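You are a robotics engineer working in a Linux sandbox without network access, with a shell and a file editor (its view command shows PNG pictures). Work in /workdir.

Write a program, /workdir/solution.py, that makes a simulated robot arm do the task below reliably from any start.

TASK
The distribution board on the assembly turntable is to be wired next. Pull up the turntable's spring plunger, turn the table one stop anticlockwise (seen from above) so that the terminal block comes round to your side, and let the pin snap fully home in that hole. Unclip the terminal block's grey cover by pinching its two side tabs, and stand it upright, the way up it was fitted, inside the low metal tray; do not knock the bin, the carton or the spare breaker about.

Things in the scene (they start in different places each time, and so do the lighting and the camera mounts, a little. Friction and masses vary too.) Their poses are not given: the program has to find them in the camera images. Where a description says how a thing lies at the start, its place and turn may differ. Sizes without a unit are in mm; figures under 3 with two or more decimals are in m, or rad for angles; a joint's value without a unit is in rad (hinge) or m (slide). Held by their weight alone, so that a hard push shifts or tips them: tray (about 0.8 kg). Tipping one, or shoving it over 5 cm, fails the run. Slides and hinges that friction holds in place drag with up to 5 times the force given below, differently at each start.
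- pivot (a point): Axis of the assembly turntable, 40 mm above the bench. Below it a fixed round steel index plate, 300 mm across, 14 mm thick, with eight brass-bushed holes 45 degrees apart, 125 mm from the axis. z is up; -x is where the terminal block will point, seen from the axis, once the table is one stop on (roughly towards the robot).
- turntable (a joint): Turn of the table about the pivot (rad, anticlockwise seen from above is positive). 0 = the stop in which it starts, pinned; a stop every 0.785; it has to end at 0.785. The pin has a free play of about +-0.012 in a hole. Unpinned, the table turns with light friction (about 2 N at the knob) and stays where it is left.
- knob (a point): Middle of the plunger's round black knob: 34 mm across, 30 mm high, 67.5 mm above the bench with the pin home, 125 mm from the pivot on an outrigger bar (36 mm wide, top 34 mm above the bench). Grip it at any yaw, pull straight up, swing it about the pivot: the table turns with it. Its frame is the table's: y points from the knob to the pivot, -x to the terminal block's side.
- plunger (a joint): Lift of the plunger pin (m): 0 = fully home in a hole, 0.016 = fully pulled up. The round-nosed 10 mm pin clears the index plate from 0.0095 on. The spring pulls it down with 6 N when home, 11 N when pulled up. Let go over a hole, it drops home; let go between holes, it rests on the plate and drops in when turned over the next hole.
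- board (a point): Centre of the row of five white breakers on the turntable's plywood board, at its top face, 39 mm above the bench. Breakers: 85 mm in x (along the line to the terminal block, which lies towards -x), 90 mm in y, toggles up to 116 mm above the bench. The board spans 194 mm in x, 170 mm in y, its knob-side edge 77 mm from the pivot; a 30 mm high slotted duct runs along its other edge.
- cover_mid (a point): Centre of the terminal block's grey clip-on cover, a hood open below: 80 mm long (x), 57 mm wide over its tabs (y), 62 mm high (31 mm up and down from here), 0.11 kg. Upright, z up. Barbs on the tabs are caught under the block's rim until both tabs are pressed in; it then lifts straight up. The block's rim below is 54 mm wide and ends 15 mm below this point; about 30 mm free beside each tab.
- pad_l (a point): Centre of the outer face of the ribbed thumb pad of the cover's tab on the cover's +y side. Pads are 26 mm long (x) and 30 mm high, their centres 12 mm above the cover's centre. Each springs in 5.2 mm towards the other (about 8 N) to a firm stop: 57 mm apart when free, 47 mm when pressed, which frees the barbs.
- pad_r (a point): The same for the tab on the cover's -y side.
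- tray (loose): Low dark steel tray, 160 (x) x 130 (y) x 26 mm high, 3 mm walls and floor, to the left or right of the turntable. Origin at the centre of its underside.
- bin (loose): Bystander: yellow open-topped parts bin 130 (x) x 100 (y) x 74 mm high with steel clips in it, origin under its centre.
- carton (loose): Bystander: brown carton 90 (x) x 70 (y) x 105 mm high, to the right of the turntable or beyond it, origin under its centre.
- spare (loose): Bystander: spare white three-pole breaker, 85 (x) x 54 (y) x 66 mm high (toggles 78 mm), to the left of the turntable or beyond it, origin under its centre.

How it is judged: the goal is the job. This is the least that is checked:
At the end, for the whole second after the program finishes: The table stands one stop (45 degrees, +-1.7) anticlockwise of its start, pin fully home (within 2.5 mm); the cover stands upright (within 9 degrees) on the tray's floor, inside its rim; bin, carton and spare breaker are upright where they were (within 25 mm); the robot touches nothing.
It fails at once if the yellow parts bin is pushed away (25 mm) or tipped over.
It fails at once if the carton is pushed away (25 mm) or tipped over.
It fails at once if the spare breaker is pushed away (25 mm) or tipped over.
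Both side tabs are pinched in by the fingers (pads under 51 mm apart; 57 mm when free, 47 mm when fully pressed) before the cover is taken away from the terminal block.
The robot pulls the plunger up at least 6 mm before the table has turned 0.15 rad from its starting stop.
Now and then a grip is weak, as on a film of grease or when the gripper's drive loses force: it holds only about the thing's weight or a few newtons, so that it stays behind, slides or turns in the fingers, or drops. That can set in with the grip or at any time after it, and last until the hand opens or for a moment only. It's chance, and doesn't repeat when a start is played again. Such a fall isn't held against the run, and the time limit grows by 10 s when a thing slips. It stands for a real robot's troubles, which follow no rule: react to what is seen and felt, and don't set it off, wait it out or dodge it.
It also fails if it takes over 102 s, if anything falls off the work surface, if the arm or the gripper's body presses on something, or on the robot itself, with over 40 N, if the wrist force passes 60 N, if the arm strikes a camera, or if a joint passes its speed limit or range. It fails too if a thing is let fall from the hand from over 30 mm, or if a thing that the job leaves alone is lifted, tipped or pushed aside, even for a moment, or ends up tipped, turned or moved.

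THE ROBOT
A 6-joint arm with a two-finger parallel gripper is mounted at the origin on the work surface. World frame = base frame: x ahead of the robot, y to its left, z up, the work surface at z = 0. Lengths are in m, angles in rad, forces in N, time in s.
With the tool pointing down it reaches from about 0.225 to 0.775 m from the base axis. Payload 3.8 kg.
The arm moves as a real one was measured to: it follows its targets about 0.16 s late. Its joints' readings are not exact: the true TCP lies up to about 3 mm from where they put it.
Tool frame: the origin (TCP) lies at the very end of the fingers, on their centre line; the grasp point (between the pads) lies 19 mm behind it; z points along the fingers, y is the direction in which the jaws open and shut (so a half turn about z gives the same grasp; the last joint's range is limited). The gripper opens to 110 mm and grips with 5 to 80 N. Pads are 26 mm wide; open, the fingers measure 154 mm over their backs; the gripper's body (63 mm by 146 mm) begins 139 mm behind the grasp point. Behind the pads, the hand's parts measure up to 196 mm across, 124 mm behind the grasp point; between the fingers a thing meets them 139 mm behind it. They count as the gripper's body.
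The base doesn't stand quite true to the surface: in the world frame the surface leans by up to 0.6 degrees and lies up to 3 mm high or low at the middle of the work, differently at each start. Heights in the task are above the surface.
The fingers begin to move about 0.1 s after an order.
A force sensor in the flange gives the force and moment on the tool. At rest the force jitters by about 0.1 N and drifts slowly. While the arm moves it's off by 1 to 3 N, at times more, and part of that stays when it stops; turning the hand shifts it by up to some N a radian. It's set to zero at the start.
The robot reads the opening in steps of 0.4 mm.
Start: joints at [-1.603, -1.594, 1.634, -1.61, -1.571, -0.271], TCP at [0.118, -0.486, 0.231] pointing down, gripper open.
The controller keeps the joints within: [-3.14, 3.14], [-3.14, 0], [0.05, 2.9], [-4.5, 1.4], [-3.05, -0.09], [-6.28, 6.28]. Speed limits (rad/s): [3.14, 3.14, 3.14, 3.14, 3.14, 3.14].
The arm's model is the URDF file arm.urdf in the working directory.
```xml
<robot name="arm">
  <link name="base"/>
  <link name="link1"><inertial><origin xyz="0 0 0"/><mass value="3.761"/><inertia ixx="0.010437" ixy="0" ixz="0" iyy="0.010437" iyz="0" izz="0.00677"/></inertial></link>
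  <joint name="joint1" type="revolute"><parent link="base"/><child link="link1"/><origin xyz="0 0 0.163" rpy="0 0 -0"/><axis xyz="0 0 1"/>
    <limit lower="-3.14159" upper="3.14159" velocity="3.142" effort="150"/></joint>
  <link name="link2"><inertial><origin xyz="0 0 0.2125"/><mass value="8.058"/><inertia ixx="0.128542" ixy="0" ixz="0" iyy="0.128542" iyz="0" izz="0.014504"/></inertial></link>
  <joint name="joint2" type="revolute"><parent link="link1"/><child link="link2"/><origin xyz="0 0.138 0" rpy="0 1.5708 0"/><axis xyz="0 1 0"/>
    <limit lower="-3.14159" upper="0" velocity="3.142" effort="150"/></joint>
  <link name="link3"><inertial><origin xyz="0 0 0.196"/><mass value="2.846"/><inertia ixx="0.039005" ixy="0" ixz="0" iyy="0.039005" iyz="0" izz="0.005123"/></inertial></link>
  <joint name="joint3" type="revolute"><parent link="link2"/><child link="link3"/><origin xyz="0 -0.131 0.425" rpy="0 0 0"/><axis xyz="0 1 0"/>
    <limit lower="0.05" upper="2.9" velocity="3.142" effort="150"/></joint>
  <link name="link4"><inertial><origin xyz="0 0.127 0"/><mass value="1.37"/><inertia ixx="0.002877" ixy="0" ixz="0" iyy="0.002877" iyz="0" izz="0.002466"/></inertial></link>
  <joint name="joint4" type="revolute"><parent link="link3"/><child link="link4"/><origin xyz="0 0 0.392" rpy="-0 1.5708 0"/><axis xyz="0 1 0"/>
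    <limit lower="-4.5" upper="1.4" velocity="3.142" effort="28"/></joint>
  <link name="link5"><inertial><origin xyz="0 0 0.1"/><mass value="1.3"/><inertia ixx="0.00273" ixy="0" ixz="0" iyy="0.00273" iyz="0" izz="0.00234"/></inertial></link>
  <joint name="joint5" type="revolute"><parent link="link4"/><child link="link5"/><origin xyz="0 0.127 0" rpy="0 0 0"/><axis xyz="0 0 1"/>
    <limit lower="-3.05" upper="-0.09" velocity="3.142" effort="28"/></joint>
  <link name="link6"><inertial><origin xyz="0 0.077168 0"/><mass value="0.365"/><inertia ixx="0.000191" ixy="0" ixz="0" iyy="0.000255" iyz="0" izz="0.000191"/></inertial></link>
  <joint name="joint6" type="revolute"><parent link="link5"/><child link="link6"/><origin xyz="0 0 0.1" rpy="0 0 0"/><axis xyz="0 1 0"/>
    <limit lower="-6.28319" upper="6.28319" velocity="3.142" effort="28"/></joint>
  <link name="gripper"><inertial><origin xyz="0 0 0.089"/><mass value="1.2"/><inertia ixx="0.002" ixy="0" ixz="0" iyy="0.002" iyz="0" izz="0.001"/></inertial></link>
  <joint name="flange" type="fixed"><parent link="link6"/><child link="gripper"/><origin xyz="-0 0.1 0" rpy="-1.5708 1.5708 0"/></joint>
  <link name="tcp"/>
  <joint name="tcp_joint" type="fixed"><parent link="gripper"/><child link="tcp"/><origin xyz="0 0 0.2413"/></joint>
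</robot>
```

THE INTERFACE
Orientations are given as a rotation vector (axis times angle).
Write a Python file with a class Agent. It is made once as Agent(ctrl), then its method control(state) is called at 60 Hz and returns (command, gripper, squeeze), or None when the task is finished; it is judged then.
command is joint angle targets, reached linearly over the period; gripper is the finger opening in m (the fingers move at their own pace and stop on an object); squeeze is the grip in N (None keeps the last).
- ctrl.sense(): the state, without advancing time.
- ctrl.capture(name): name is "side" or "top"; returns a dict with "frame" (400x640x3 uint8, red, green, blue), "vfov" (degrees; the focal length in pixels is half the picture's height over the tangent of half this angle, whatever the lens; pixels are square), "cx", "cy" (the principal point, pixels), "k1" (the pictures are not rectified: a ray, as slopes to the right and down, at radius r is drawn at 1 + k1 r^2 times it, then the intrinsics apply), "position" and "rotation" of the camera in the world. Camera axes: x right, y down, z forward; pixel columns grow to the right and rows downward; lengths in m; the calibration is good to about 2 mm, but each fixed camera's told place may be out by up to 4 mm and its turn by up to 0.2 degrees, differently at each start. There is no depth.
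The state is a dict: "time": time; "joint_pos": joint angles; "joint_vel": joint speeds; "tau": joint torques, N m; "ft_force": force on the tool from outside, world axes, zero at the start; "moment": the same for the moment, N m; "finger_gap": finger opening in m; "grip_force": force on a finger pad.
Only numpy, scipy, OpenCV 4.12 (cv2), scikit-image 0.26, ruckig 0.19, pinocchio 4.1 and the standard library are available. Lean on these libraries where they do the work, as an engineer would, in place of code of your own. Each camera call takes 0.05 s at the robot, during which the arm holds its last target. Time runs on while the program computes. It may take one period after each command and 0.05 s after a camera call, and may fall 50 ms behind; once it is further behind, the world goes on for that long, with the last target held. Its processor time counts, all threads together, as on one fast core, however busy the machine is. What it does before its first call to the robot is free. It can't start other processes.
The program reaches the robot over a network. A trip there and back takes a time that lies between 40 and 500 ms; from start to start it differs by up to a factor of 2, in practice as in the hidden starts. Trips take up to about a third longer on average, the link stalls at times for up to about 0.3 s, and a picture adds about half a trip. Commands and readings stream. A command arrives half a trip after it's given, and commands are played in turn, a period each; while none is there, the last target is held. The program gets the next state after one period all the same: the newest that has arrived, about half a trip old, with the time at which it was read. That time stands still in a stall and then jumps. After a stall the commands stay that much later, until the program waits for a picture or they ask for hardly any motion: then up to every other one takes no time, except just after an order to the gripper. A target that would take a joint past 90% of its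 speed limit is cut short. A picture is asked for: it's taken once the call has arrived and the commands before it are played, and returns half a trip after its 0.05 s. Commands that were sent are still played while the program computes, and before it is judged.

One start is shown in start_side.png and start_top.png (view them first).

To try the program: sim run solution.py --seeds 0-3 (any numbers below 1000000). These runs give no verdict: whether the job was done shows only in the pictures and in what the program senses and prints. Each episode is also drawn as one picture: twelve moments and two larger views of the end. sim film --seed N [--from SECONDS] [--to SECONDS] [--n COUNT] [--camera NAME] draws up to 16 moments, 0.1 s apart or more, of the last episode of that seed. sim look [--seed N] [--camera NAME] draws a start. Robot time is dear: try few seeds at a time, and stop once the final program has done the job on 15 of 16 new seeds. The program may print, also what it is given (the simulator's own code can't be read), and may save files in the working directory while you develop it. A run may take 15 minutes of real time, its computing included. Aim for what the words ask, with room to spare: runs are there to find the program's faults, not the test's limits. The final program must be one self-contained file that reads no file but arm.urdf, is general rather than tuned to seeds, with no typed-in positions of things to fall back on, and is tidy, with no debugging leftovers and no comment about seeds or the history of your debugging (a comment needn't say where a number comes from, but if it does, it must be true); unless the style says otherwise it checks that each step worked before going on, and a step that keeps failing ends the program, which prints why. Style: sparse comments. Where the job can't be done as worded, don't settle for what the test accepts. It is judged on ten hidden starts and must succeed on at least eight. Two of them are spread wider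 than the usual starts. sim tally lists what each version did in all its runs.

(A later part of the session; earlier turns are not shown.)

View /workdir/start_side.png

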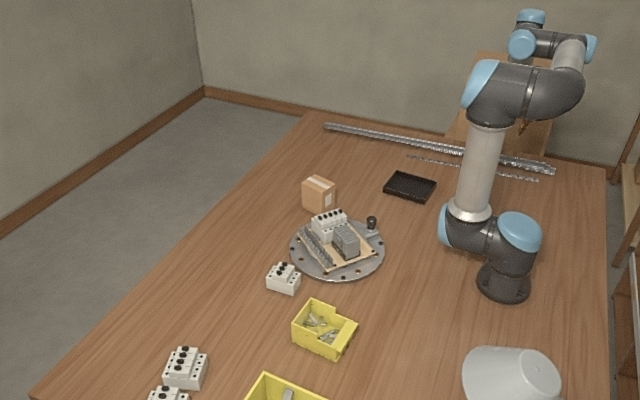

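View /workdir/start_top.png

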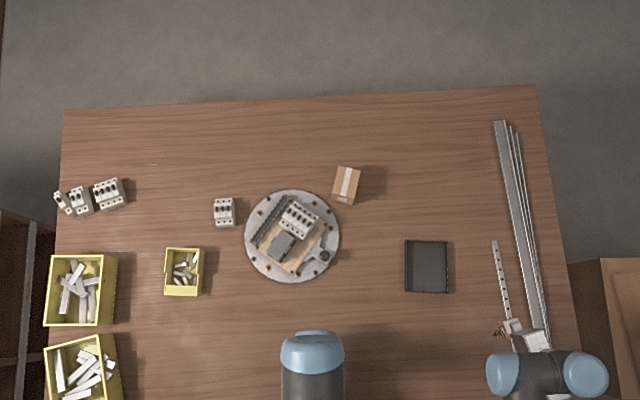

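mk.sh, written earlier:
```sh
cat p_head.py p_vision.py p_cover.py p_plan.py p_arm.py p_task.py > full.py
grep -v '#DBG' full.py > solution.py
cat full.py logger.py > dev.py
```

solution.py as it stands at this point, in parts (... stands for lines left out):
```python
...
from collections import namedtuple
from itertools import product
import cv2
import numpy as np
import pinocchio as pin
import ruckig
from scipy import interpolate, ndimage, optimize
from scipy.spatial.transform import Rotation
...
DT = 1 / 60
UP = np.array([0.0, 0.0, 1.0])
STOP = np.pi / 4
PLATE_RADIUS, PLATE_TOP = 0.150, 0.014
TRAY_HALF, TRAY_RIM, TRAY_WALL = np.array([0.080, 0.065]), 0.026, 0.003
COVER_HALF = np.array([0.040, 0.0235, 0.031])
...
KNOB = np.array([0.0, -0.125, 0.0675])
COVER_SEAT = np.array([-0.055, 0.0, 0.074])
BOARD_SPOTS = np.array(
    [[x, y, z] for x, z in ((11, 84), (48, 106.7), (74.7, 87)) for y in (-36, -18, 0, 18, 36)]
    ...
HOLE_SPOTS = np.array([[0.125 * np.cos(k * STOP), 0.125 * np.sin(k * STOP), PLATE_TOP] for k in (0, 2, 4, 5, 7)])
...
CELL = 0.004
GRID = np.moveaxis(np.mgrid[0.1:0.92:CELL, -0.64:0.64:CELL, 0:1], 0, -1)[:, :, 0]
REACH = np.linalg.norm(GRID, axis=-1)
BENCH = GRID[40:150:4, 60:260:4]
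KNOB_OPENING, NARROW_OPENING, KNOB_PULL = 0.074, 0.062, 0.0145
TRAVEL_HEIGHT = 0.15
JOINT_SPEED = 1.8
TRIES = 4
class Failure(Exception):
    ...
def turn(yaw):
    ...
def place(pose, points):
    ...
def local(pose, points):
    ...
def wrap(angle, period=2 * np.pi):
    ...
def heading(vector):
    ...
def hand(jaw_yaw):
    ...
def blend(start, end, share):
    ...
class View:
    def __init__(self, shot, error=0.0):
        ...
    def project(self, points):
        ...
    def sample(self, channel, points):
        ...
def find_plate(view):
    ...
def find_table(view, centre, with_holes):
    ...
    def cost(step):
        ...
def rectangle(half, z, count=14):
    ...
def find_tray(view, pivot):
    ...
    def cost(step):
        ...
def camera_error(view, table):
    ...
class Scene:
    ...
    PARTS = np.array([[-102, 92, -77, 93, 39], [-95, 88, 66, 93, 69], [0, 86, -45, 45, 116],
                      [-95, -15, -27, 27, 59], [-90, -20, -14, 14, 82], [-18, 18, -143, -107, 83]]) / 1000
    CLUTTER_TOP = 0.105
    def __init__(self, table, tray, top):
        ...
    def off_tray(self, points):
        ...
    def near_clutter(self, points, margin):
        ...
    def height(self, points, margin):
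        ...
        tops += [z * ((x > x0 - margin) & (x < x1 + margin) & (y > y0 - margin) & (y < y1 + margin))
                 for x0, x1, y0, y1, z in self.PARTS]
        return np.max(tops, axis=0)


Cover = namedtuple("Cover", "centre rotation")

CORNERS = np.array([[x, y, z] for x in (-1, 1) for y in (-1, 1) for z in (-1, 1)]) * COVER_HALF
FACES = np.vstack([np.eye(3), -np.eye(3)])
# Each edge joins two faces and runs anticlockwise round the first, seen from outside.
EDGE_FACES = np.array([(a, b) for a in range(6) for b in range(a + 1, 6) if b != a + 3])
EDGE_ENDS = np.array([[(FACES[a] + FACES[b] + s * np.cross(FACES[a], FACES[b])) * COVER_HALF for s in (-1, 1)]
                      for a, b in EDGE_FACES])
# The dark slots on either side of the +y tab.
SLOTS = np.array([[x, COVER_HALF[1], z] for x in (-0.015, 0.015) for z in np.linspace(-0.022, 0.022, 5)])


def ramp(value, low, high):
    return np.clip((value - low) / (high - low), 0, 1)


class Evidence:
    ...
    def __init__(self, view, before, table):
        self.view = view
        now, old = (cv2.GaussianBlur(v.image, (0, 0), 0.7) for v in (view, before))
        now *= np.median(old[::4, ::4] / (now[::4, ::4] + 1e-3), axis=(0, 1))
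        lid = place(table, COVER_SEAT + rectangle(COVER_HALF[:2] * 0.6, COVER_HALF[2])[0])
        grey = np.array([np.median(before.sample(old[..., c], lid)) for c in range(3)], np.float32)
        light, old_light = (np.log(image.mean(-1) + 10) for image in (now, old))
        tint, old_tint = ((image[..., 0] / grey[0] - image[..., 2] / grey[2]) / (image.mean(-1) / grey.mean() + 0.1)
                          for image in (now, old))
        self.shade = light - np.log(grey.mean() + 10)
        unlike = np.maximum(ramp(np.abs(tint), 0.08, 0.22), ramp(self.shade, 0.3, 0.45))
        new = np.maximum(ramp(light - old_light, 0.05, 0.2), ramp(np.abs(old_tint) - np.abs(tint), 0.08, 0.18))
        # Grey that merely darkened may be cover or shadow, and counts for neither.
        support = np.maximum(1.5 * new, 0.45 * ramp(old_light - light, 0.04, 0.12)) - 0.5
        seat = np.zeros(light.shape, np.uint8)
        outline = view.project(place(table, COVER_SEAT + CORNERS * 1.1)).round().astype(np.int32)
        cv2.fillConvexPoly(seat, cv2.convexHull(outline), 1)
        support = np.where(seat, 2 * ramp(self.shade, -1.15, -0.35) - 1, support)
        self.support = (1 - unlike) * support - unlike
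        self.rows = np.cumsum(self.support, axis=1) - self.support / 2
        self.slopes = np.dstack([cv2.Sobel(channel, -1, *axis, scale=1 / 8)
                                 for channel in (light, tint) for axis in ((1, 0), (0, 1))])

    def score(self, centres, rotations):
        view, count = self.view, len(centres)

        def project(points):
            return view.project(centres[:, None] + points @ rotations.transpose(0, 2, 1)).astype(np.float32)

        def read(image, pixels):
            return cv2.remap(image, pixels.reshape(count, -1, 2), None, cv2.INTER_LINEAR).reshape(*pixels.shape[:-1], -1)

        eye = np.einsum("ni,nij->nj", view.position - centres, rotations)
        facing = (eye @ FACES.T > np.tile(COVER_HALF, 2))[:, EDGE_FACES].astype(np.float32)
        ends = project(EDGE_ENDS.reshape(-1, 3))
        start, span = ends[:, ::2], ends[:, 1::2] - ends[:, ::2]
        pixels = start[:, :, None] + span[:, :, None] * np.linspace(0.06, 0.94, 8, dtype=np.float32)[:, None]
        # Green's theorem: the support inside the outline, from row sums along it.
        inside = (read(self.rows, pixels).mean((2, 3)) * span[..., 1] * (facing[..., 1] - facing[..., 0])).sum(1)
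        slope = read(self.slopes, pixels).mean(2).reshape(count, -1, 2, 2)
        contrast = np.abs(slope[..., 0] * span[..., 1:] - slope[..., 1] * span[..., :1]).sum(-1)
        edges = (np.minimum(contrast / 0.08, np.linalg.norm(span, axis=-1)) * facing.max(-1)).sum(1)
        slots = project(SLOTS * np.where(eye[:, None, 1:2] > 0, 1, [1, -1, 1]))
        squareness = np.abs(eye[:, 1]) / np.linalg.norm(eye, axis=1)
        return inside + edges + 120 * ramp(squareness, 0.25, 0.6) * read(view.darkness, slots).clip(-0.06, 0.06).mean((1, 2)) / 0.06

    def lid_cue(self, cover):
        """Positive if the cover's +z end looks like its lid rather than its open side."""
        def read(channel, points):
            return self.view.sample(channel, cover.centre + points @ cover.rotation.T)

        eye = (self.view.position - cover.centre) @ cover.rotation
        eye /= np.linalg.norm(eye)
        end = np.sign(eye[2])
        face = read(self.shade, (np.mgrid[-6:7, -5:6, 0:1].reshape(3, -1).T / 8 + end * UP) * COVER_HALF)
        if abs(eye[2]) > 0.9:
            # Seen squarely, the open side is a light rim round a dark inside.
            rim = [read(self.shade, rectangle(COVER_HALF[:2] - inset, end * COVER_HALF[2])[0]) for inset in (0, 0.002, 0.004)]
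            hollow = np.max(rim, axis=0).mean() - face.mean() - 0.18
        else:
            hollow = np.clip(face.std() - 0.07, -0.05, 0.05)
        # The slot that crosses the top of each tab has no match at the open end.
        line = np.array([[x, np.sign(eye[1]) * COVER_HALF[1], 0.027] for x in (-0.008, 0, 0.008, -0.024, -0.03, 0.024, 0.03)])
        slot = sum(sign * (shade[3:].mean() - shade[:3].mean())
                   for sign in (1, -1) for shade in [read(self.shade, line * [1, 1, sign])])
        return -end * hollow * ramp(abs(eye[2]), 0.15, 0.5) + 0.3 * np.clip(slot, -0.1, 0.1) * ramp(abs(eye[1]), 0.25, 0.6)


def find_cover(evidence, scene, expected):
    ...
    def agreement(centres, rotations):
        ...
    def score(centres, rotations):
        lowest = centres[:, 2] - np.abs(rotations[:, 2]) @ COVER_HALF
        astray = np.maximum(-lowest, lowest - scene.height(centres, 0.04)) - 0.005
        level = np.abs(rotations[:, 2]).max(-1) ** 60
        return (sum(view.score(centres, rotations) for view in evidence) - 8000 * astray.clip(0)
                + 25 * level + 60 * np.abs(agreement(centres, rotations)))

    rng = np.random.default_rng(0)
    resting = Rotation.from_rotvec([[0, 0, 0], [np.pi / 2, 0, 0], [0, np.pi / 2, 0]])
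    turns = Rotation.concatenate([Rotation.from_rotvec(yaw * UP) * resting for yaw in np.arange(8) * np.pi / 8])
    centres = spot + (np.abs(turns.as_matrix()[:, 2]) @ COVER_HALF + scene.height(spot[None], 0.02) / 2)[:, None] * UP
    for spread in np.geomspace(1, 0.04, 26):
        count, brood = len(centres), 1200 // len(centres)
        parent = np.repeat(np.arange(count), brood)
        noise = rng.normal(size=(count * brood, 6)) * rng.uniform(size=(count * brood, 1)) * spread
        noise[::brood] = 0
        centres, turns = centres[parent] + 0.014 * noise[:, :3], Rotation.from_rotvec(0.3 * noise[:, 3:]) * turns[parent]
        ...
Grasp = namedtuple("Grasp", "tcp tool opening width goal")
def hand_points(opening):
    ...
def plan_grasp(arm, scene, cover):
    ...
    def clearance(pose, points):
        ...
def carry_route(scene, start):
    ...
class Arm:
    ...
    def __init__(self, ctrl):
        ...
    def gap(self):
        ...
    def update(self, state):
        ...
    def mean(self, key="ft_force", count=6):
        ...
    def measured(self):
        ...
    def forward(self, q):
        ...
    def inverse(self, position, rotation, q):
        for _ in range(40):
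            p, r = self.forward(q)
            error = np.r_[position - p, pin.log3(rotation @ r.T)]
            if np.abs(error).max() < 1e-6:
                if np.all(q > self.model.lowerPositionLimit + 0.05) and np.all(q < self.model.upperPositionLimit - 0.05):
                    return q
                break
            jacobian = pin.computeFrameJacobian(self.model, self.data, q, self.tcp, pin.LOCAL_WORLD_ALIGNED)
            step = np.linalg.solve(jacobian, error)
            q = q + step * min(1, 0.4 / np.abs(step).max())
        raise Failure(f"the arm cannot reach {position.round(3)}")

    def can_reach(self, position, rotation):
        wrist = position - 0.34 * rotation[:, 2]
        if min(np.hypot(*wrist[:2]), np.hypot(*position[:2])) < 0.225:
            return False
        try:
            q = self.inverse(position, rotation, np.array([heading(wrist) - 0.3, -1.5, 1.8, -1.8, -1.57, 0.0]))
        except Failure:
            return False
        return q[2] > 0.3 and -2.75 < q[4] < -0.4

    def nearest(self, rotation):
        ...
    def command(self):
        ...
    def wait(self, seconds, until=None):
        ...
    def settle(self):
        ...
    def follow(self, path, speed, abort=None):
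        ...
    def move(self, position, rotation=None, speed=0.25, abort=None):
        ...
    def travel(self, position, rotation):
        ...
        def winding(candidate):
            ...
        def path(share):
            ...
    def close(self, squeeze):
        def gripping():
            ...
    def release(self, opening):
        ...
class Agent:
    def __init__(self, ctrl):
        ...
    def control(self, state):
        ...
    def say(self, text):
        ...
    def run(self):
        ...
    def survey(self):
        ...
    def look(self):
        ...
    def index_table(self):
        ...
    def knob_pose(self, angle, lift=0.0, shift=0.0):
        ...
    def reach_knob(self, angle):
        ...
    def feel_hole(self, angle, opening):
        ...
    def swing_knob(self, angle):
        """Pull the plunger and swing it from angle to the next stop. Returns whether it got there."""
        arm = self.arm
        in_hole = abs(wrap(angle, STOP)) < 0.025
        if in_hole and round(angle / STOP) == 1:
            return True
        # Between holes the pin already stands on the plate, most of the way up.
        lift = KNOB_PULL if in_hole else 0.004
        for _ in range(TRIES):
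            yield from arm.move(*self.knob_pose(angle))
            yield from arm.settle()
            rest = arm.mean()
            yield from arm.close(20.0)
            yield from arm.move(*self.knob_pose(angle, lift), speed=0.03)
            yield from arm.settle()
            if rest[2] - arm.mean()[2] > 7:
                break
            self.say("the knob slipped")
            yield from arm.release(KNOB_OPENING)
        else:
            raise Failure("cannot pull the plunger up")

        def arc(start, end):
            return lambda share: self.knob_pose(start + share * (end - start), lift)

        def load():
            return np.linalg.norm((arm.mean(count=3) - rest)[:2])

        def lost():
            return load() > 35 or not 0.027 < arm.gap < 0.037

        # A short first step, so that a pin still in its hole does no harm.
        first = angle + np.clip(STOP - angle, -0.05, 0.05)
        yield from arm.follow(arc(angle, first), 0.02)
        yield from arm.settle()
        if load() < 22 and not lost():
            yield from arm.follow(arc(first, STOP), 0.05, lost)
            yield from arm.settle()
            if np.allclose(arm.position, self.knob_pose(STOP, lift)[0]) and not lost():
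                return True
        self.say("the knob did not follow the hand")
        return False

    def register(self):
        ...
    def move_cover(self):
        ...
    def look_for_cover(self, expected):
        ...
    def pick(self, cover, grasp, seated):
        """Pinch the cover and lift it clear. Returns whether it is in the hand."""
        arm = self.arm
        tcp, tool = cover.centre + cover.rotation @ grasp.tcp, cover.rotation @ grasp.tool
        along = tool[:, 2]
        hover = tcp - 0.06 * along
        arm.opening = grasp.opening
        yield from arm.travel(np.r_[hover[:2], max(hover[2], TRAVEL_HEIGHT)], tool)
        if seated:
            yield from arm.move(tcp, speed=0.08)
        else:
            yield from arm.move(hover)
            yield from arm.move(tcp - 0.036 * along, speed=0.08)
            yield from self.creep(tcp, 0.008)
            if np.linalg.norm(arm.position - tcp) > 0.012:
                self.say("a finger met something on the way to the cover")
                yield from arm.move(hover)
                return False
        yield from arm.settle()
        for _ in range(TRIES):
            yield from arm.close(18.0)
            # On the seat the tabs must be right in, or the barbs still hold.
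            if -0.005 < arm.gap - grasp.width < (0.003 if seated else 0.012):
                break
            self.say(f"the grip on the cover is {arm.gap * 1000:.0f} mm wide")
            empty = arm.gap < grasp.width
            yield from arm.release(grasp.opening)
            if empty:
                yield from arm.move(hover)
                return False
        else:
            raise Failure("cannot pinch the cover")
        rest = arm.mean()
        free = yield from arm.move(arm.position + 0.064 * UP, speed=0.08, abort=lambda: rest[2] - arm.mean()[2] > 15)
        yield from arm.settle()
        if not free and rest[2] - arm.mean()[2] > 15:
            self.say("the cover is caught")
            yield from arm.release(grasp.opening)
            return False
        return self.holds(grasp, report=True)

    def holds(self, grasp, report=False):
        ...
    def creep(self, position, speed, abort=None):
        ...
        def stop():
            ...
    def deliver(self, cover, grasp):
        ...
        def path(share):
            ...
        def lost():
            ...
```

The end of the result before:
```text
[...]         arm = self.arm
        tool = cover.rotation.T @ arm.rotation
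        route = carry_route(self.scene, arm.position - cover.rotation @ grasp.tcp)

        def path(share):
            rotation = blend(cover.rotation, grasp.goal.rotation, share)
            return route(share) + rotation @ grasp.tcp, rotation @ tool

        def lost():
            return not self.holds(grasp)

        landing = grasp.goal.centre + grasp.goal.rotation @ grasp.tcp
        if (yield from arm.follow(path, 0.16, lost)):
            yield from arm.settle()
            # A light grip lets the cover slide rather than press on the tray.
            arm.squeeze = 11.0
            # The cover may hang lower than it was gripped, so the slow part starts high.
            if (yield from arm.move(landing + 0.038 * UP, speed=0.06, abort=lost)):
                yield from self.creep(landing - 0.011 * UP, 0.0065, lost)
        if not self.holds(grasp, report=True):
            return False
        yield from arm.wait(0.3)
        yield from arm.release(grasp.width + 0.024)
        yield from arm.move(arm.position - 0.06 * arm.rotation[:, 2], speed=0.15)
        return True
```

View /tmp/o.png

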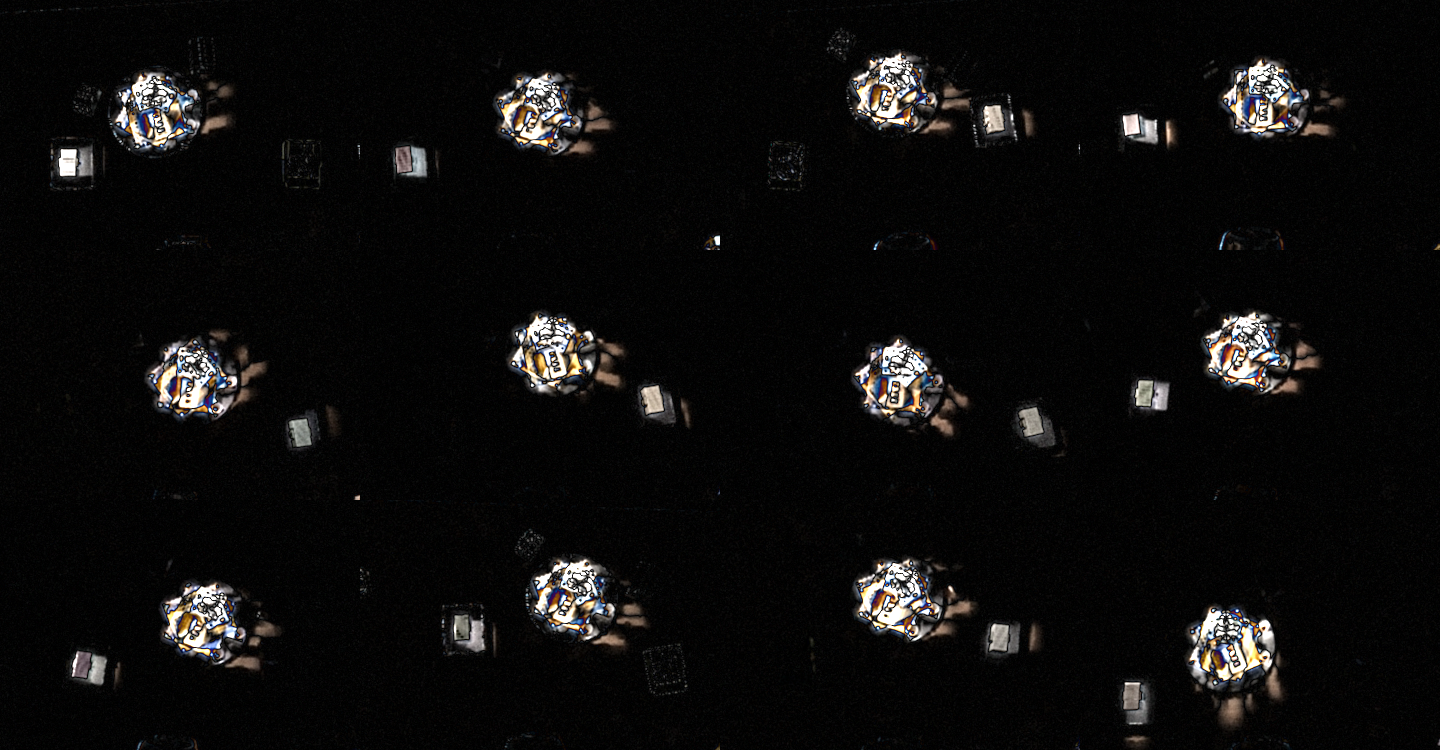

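```bash
cd /workdir; python - <<'E'
def sub(f,*pairs):
    s=open(f).read()
    for a,b in pairs:
        assert a in s,a
        s=s.replace(a,b)
    open(f,'w').write(s)
sub('p_task.py',('''        rest = arm.mean()
        free = yield from arm.move(arm.position + 0.064 * UP, speed=0.08, abort=lambda: rest[2] - arm.mean()[2] > 15)
        yield from arm.settle()
        if not free and rest[2] - arm.mean()[2] > 15:
            self.say("the cover is caught")
            yield from arm.release(grasp.opening)
            return False
''','''        rest, start = arm.mean(), arm.position
        if not (yield from arm.move(start + 0.064 * UP, speed=0.08, abort=lambda: rest[2] - arm.mean()[2] > 15)):
            self.say("the cover is caught")
            yield from arm.release(grasp.opening)
            return False
        yield from arm.settle()
'''),("            return False\n        yield from arm.settle()\n        return self.holds","            return False\n        yield from arm.settle()\n        return self.holds"))
sub('p_cover.py',
('''            return cv2.remap(image, pixels.reshape(count, -1, 2), None, cv2.INTER_LINEAR).reshape(*pixels.shape[:-1], -1)''',
'''            values = cv2.remap(image, pixels.reshape(count, -1, 2), None, cv2.INTER_LINEAR)
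            return values.reshape(*pixels.shape[:-1], -1)'''),
('''        return inside + edges + 120 * ramp(squareness, 0.25, 0.6) * read(view.darkness, slots).clip(-0.06, 0.06).mean((1, 2)) / 0.06''',
'''        lines = (read(view.darkness, slots) / 0.06).clip(-1, 1).mean((1, 2))
        return inside + edges + 120 * ramp(squareness, 0.25, 0.6) * lines'''),
('''end * COVER_HALF[2])[0]) for inset in''','''end * COVER_HALF[2])[0])
                   for inset in'''),
('''0.027] for x in (''','''0.027]
                         for x in ('''),
('''        return -end * hollow * ramp(abs(eye[2]), 0.15, 0.5) + 0.3 * np.clip(slot, -0.1, 0.1) * ramp(abs(eye[1]), 0.25, 0.6)''',
'''        return (0.3 * np.clip(slot, -0.1, 0.1) * ramp(abs(eye[1]), 0.25, 0.6)
                - end * hollow * ramp(abs(eye[2]), 0.15, 0.5))'''),
('''        centres, turns = centres[parent] + 0.014 * noise[:, :3], Rotation.from_rotvec(0.3 * noise[:, 3:]) * turns[parent]''',
'''        centres = centres[parent] + 0.014 * noise[:, :3]
        turns = Rotation.from_rotvec(0.3 * noise[:, 3:]) * turns[parent]'''),
("counts for neither","counts for little"))
sub('p_arm.py',('''np.all(q > self.model.lowerPositionLimit + 0.05) and np.all(q < self.model.upperPositionLimit - 0.05)''','''np.minimum(q - self.model.lowerPositionLimit, self.model.upperPositionLimit - q).min() > 0.05'''))
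E
sh mk.sh; awk 'length>120' solution.py; grep -n -i -E "seed|dbg|print" solution.py
cat > inject3.py <<'E'

_B=Agent
class Agent(_B):
    state={}
    def control(s,st):
        c=super().control(st)
        if c is None: return c
        for sq,op in((20,.036),(18,.053)):
            k=s.state.get(sq,0)
            if k==0 and c[2]==sq and c[1]<op and st['time']>3: k=1
            if k==1 and c[2]!=sq: k=2
            s.state[sq]=k
            if k==1: return c[0],op,c[2]
        return c
E
cat solution.py inject3.py > dev_slip.py; sim run dev_slip.py --seeds 14
```

```text
559:        print(f"{self.arm.state['time']:5.1f} s  {text}")
seed 14: ran (61.24 s, 0.69 s of it while the program computed)
  peaks (forces smoothed over 0.04 s; joint_speed as a share of its limit): {'wrist_N': 32.61, 'joint_speed': 0.57}
  printed:
     13.0 s  the knob slipped
     29.7 s  table at 44.4 degrees, pin home
     36.4 s  the grip on the cover is 53 mm wide
     57.9 s  done
seed 14 drawn, picture: /workdir/pics/film_54_14.png
1 run
```

```bash
cd /workdir; sim run solution.py --seeds 100-115 | tee /tmp/final.txt; python - <<'E'
import re,cv2,numpy as np
f=re.findall(r'/workdir/pics/film_\S+png',open('/tmp/final.txt').read())
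for k in(0,1):
    o=[cv2.imread(n) for n in f[8*k:8*k+8]]
    o=[np.hstack([i[740:1060,80:540],i[790:1110,720:1120]]) for i in o]
    cv2.imwrite('/tmp/f%d.png'%k,np.vstack([np.hstack(o[i:i+2]) for i in range(0,8,2)]))
E
```

View /tmp/f0.png

View /tmp/f1.png

```text
seed 100: ran (51.71 s, 0.8 s of it while the program computed)
  peaks (forces smoothed over 0.04 s; joint_speed as a share of its limit): {'wrist_N': 33.83, 'joint_speed': 0.54}
  printed:
     24.7 s  table at 44.3 degrees, pin home
     48.5 s  done
seed 101: ran (56.2 s, 0.79 s of it while the program computed)
  peaks (forces smoothed over 0.04 s; joint_speed as a share of its limit): {'wrist_N': 33.87, 'joint_speed': 0.43}
  printed:
     26.8 s  table at 44.3 degrees, pin home
     52.7 s  done
seed 102: ran (56.3 s, 0.79 s of it while the program computed)
  peaks (forces smoothed over 0.04 s; joint_speed as a share of its limit): {'wrist_N': 33.68, 'joint_speed': 0.5}
  printed:
     27.6 s  table at 44.3 degrees, pin home
     52.6 s  done
seed 103: ran (56.03 s, 0.72 s of it while the program computed)
  peaks (forces smoothed over 0.04 s; joint_speed as a share of its limit): {'wrist_N': 33.32, 'joint_speed': 0.57}
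  printed:
     29.4 s  table at 44.4 degrees, pin home
     52.5 s  done
seed 104: ran (55.05 s, 0.72 s of it while the program computed)
  peaks (forces smoothed over 0.04 s; joint_speed as a share of its limit): {'wrist_N': 33.29, 'joint_speed': 0.37}
  printed:
     27.2 s  table at 44.1 degrees, pin home
     51.8 s  done
seed 105: ran (52.4 s, 0.76 s of it while the program computed)
  peaks (forces smoothed over 0.04 s; joint_speed as a share of its limit): {'wrist_N': 33.56, 'joint_speed': 0.43}
  printed:
     25.3 s  table at 44.2 degrees, pin home
     49.0 s  done
seed 106: ran (52.57 s, 0.78 s of it while the program computed)
  peaks (forces smoothed over 0.04 s; joint_speed as a share of its limit): {'wrist_N': 34.14, 'joint_speed': 0.54}
  printed:
     25.9 s  table at 44.5 degrees, pin home
     49.3 s  done
seed 107: ran (51.33 s, 0.85 s of it while the program computed)
  peaks (forces smoothed over 0.04 s; joint_speed as a share of its limit): {'wrist_N': 33.81, 'joint_speed': 0.57}
  printed:
     23.8 s  table at 44.3 degrees, pin home
     48.2 s  done
seed 108: ran (49.34 s, 0.79 s of it while the program computed)
  peaks (forces smoothed over 0.04 s; joint_speed as a share of its limit): {'wrist_N': 34.24, 'joint_speed': 0.52}
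  printed:
     24.1 s  table at 44.4 degrees, pin home
     46.5 s  done
seed 109: ran (50.98 s, 0.82 s of it while the program computed)
  peaks (forces smoothed over 0.04 s; joint_speed as a share of its limit): {'wrist_N': 33.6, 'joint_speed': 0.37}
  printed:
     24.8 s  table at 44.3 degrees, pin home
     47.9 s  done
seed 110: ran (53.67 s, 0.72 s of it while the program computed)
  peaks (forces smoothed over 0.04 s; joint_speed as a share of its limit): {'wrist_N': 34.05, 'joint_speed': 0.38}
  printed:
     26.4 s  table at 44.3 degrees, pin home
     50.9 s  done
seed 111: ran (46.16 s, 0.78 s of it while the program computed)
  peaks (forces smoothed over 0.04 s; joint_speed as a share of its limit): {'wrist_N': 33.88, 'joint_speed': 0.57}
  printed:
     22.2 s  table at 44.3 degrees, pin home
     43.2 s  done
seed 112: ran (52.81 s, 0.67 s of it while the program computed)
  peaks (forces smoothed over 0.04 s; joint_speed as a share of its limit): {'wrist_N': 34.08, 'joint_speed': 0.39}
  printed:
     26.1 s  table at 44.2 degrees, pin home
     49.8 s  done
seed 113: ran (48.09 s, 0.68 s of it while the program computed)
  peaks (forces smoothed over 0.04 s; joint_speed as a share of its limit): {'wrist_N': 34.06, 'joint_speed': 0.51}
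  printed:
     22.9 s  table at 44.2 degrees, pin home
     45.1 s  done
seed 114: ran (51.02 s, 0.76 s of it while the program computed)
  peaks (forces smoothed over 0.04 s; joint_speed as a share of its limit): {'wrist_N': 34.06, 'joint_speed': 0.57}
  printed:
     24.9 s  table at 44.3 degrees, pin home
     47.7 s  done
seed 115: ran (51.5 s, 0.65 s of it while the program computed)
  peaks (forces smoothed over 0.04 s; joint_speed as a share of its limit): {'wrist_N': 33.56, 'joint_speed': 0.57}
  printed:
     24.5 s  table at 44.3 degrees, pin home
     48.7 s  done
seed 100 drawn, picture: /workdir/pics/film_70_100.png
seed 101 drawn, picture: /workdir/pics/film_70_101.png
seed 102 drawn, picture: /workdir/pics/film_70_102.png
seed 103 drawn, picture: /workdir/pics/film_70_103.png
seed 104 drawn, picture: /workdir/pics/film_70_104.png
seed 105 drawn, picture: /workdir/pics/film_70_105.png
seed 106 drawn, picture: /workdir/pics/film_70_106.png
seed 107 drawn, picture: /workdir/pics/film_70_107.png
seed 108 drawn, picture: /workdir/pics/film_70_108.png
seed 109 drawn, picture: /workdir/pics/film_70_109.png
seed 110 drawn, picture: /workdir/pics/film_70_110.png
seed 111 drawn, picture: /workdir/pics/film_70_111.png
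seed 112 drawn, picture: /workdir/pics/film_70_112.png
seed 113 drawn, picture: /workdir/pics/film_70_113.png
seed 114 drawn, picture: /workdir/pics/film_70_114.png
seed 115 drawn, picture: /workdir/pics/film_70_115.png
16 run
```

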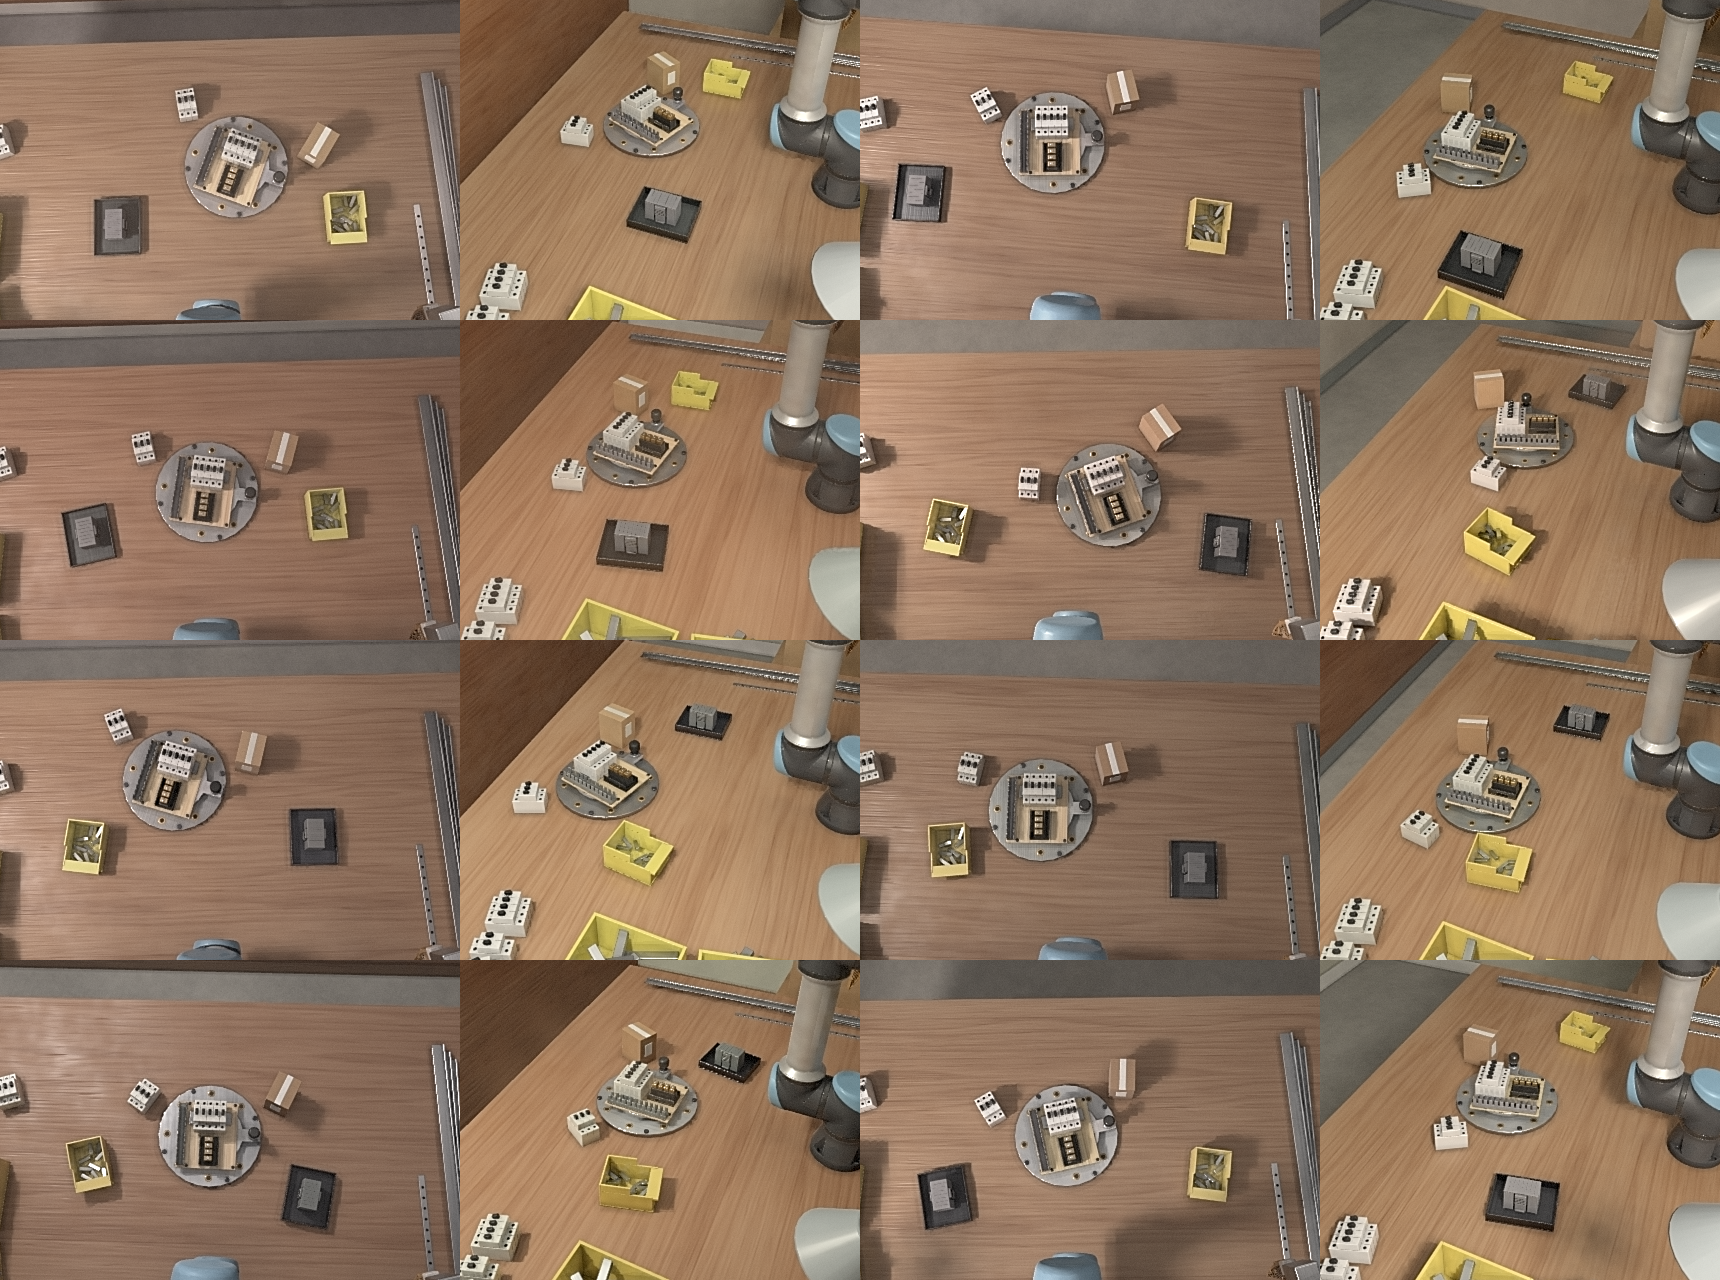

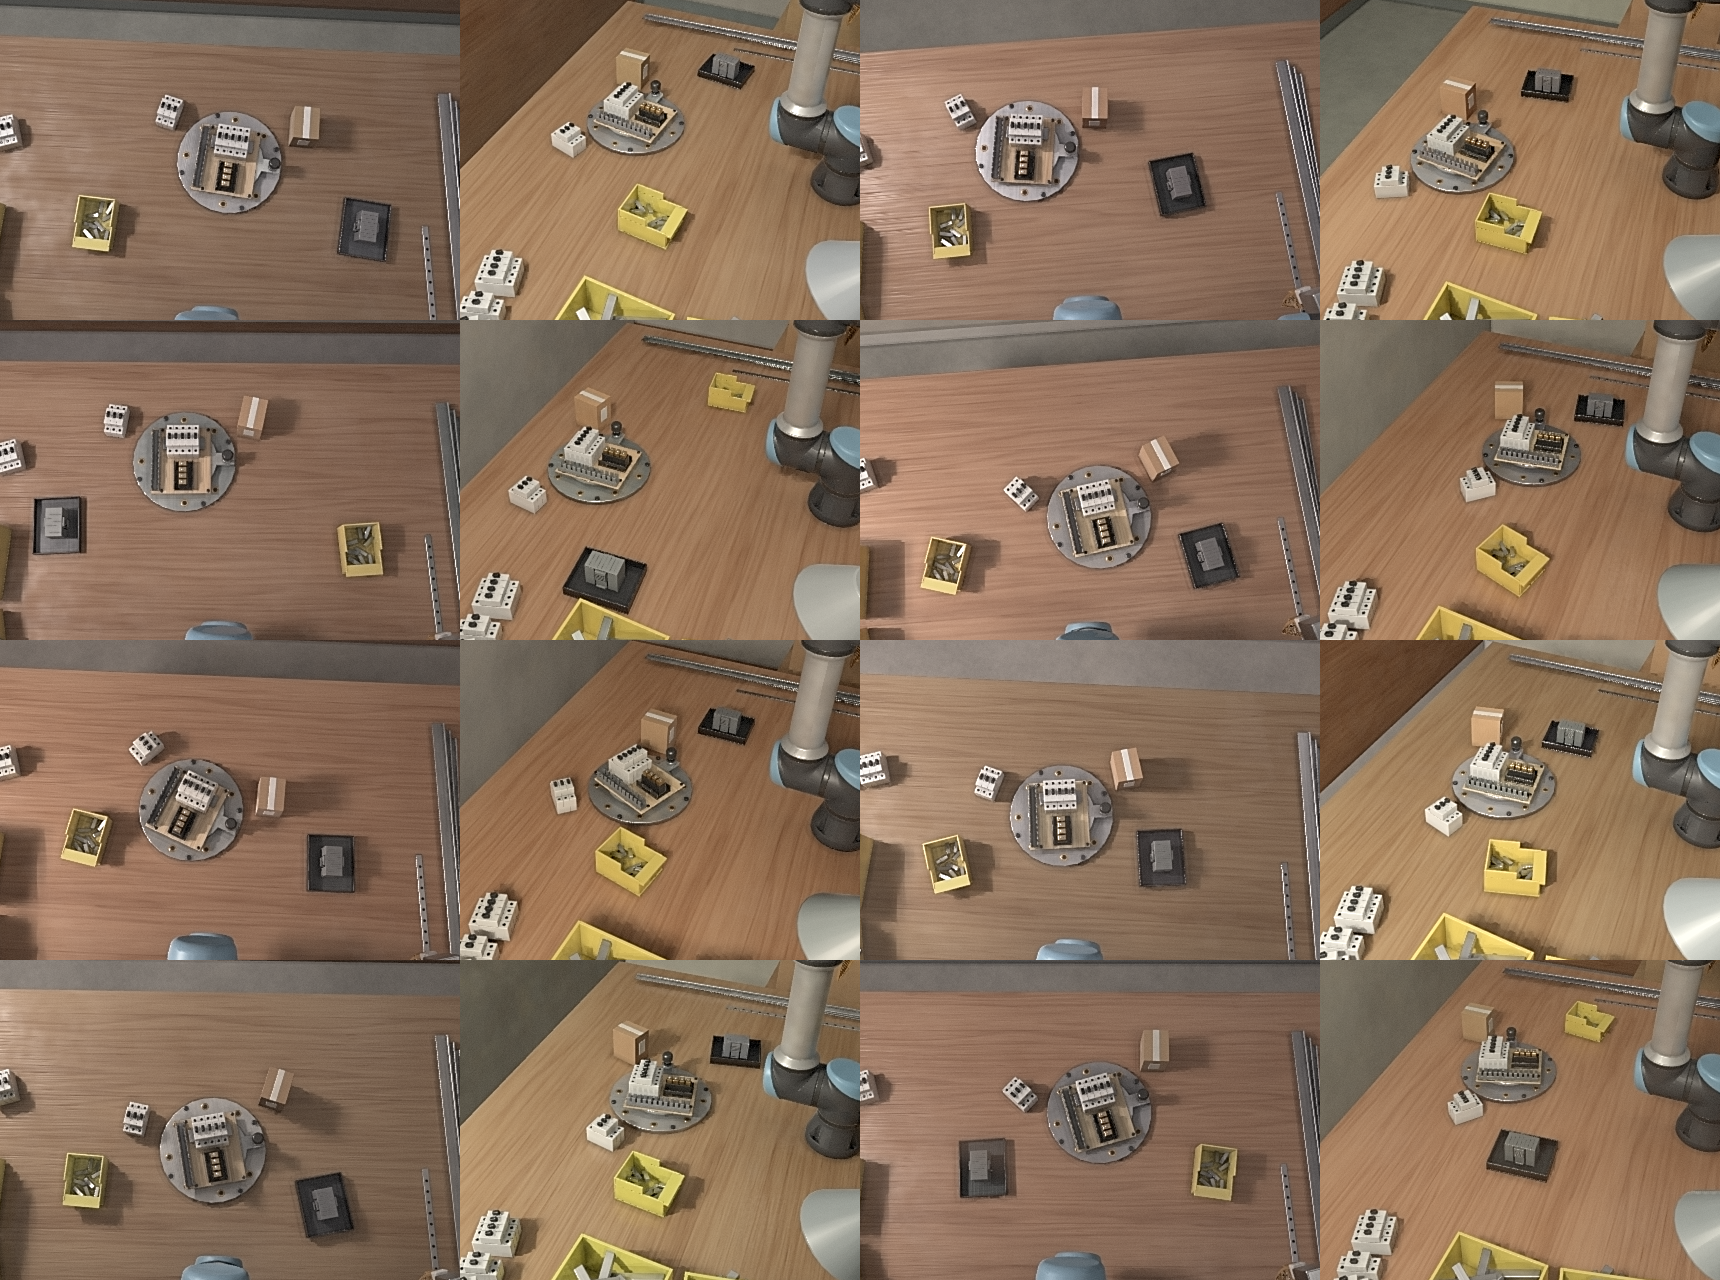

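```bash
cd /workdir; sim tally | tail -30; mkdir -p dev; for f in *.py mk.sh data sets; do [ $f = solution.py ] || mv $f dev/; done; rm -rf __pycache__; ls; wc -l solution.py; sed -n 1,42p solution.py
```

```text
version 1, grab.py: 12 runs, on seeds 0-11; peak wrist force 0 N, highest fall 0 mm, largest shift of a thing to be left alone 0 mm
version 2, exp1.py: 1 runs, on seeds 0; peak wrist force 29 N, highest fall 0 mm, largest shift of a thing to be left alone 0 mm
version 3, dev.py: 4 runs, on seeds 0-3; peak wrist force 54 N, highest fall 0 mm, largest shift of a thing to be left alone 0 mm
version 4, dev.py: 8 runs, on seeds 4-11; peak wrist force 34 N, highest fall 0 mm, largest shift of a thing to be left alone 0 mm
version 5, dev_drop.py: 8 runs, on seeds 0-7; peak wrist force 60 N, highest fall 67 mm, largest shift of a thing to be left alone 0 mm
version 6, dev_drop.py: 8 runs, on seeds 0-7; peak wrist force 34 N, highest fall 67 mm, largest shift of a thing to be left alone 0 mm
version 7, dev_slip.py: 10 runs, on seeds 0-9; peak wrist force 41 N, highest fall 77 mm, largest shift of a thing to be left alone 0 mm
version 8, dev_touch.py: 2 runs, on seeds 12-13; peak wrist force 34 N, highest fall 0 mm, largest shift of a thing to be left alone 0 mm
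version 9, dev_slip.py: 1 runs, on seeds 14; peak wrist force 33 N, highest fall 0 mm, largest shift of a thing to be left alone 0 mm
version 10, solution.py as it stands: 16 runs, on seeds 100-115; peak wrist force 34 N, highest fall 0 mm, largest shift of a thing to be left alone 0 mm
arm.urdf
dev
pics
solution.py
start_side.png
start_top.png
813 solution.py
"""Index the turntable by one stop, then move the terminal block's cover into the tray."""
from collections import namedtuple
from itertools import product

import cv2
import numpy as np
import pinocchio as pin
import ruckig
from scipy import interpolate, ndimage, optimize
from scipy.spatial.transform import Rotation

cv2.setNumThreads(1)

DT = 1 / 60
UP = np.array([0.0, 0.0, 1.0])
STOP = np.pi / 4
PLATE_RADIUS, PLATE_TOP = 0.150, 0.014
TRAY_HALF, TRAY_RIM, TRAY_WALL = np.array([0.080, 0.065]), 0.026, 0.003
COVER_HALF = np.array([0.040, 0.0235, 0.031])

# In the table's frame. The cover's seat and the dark spots were measured in pictures.
KNOB = np.array([0.0, -0.125, 0.0675])
COVER_SEAT = np.array([-0.055, 0.0, 0.074])
BOARD_SPOTS = np.array(
    [[x, y, z] for x, z in ((11, 84), (48, 106.7), (74.7, 87)) for y in (-36, -18, 0, 18, 36)]
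    + [[-94.8, -70, 40], [85.2, -70, 40], [-94.5, 62.5, 40]]) / 1000
HOLE_SPOTS = np.array([[0.125 * np.cos(k * STOP), 0.125 * np.sin(k * STOP), PLATE_TOP] for k in (0, 2, 4, 5, 7)])

# A plan of the work area, on which pictures are resampled.
CELL = 0.004
GRID = np.moveaxis(np.mgrid[0.1:0.92:CELL, -0.64:0.64:CELL, 0:1], 0, -1)[:, :, 0]
REACH = np.linalg.norm(GRID, axis=-1)
BENCH = GRID[40:150:4, 60:260:4]

KNOB_OPENING, NARROW_OPENING, KNOB_PULL = 0.074, 0.062, 0.0145
TRAVEL_HEIGHT = 0.15
JOINT_SPEED = 1.8
TRIES = 4


class Failure(Exception):
    pass
```

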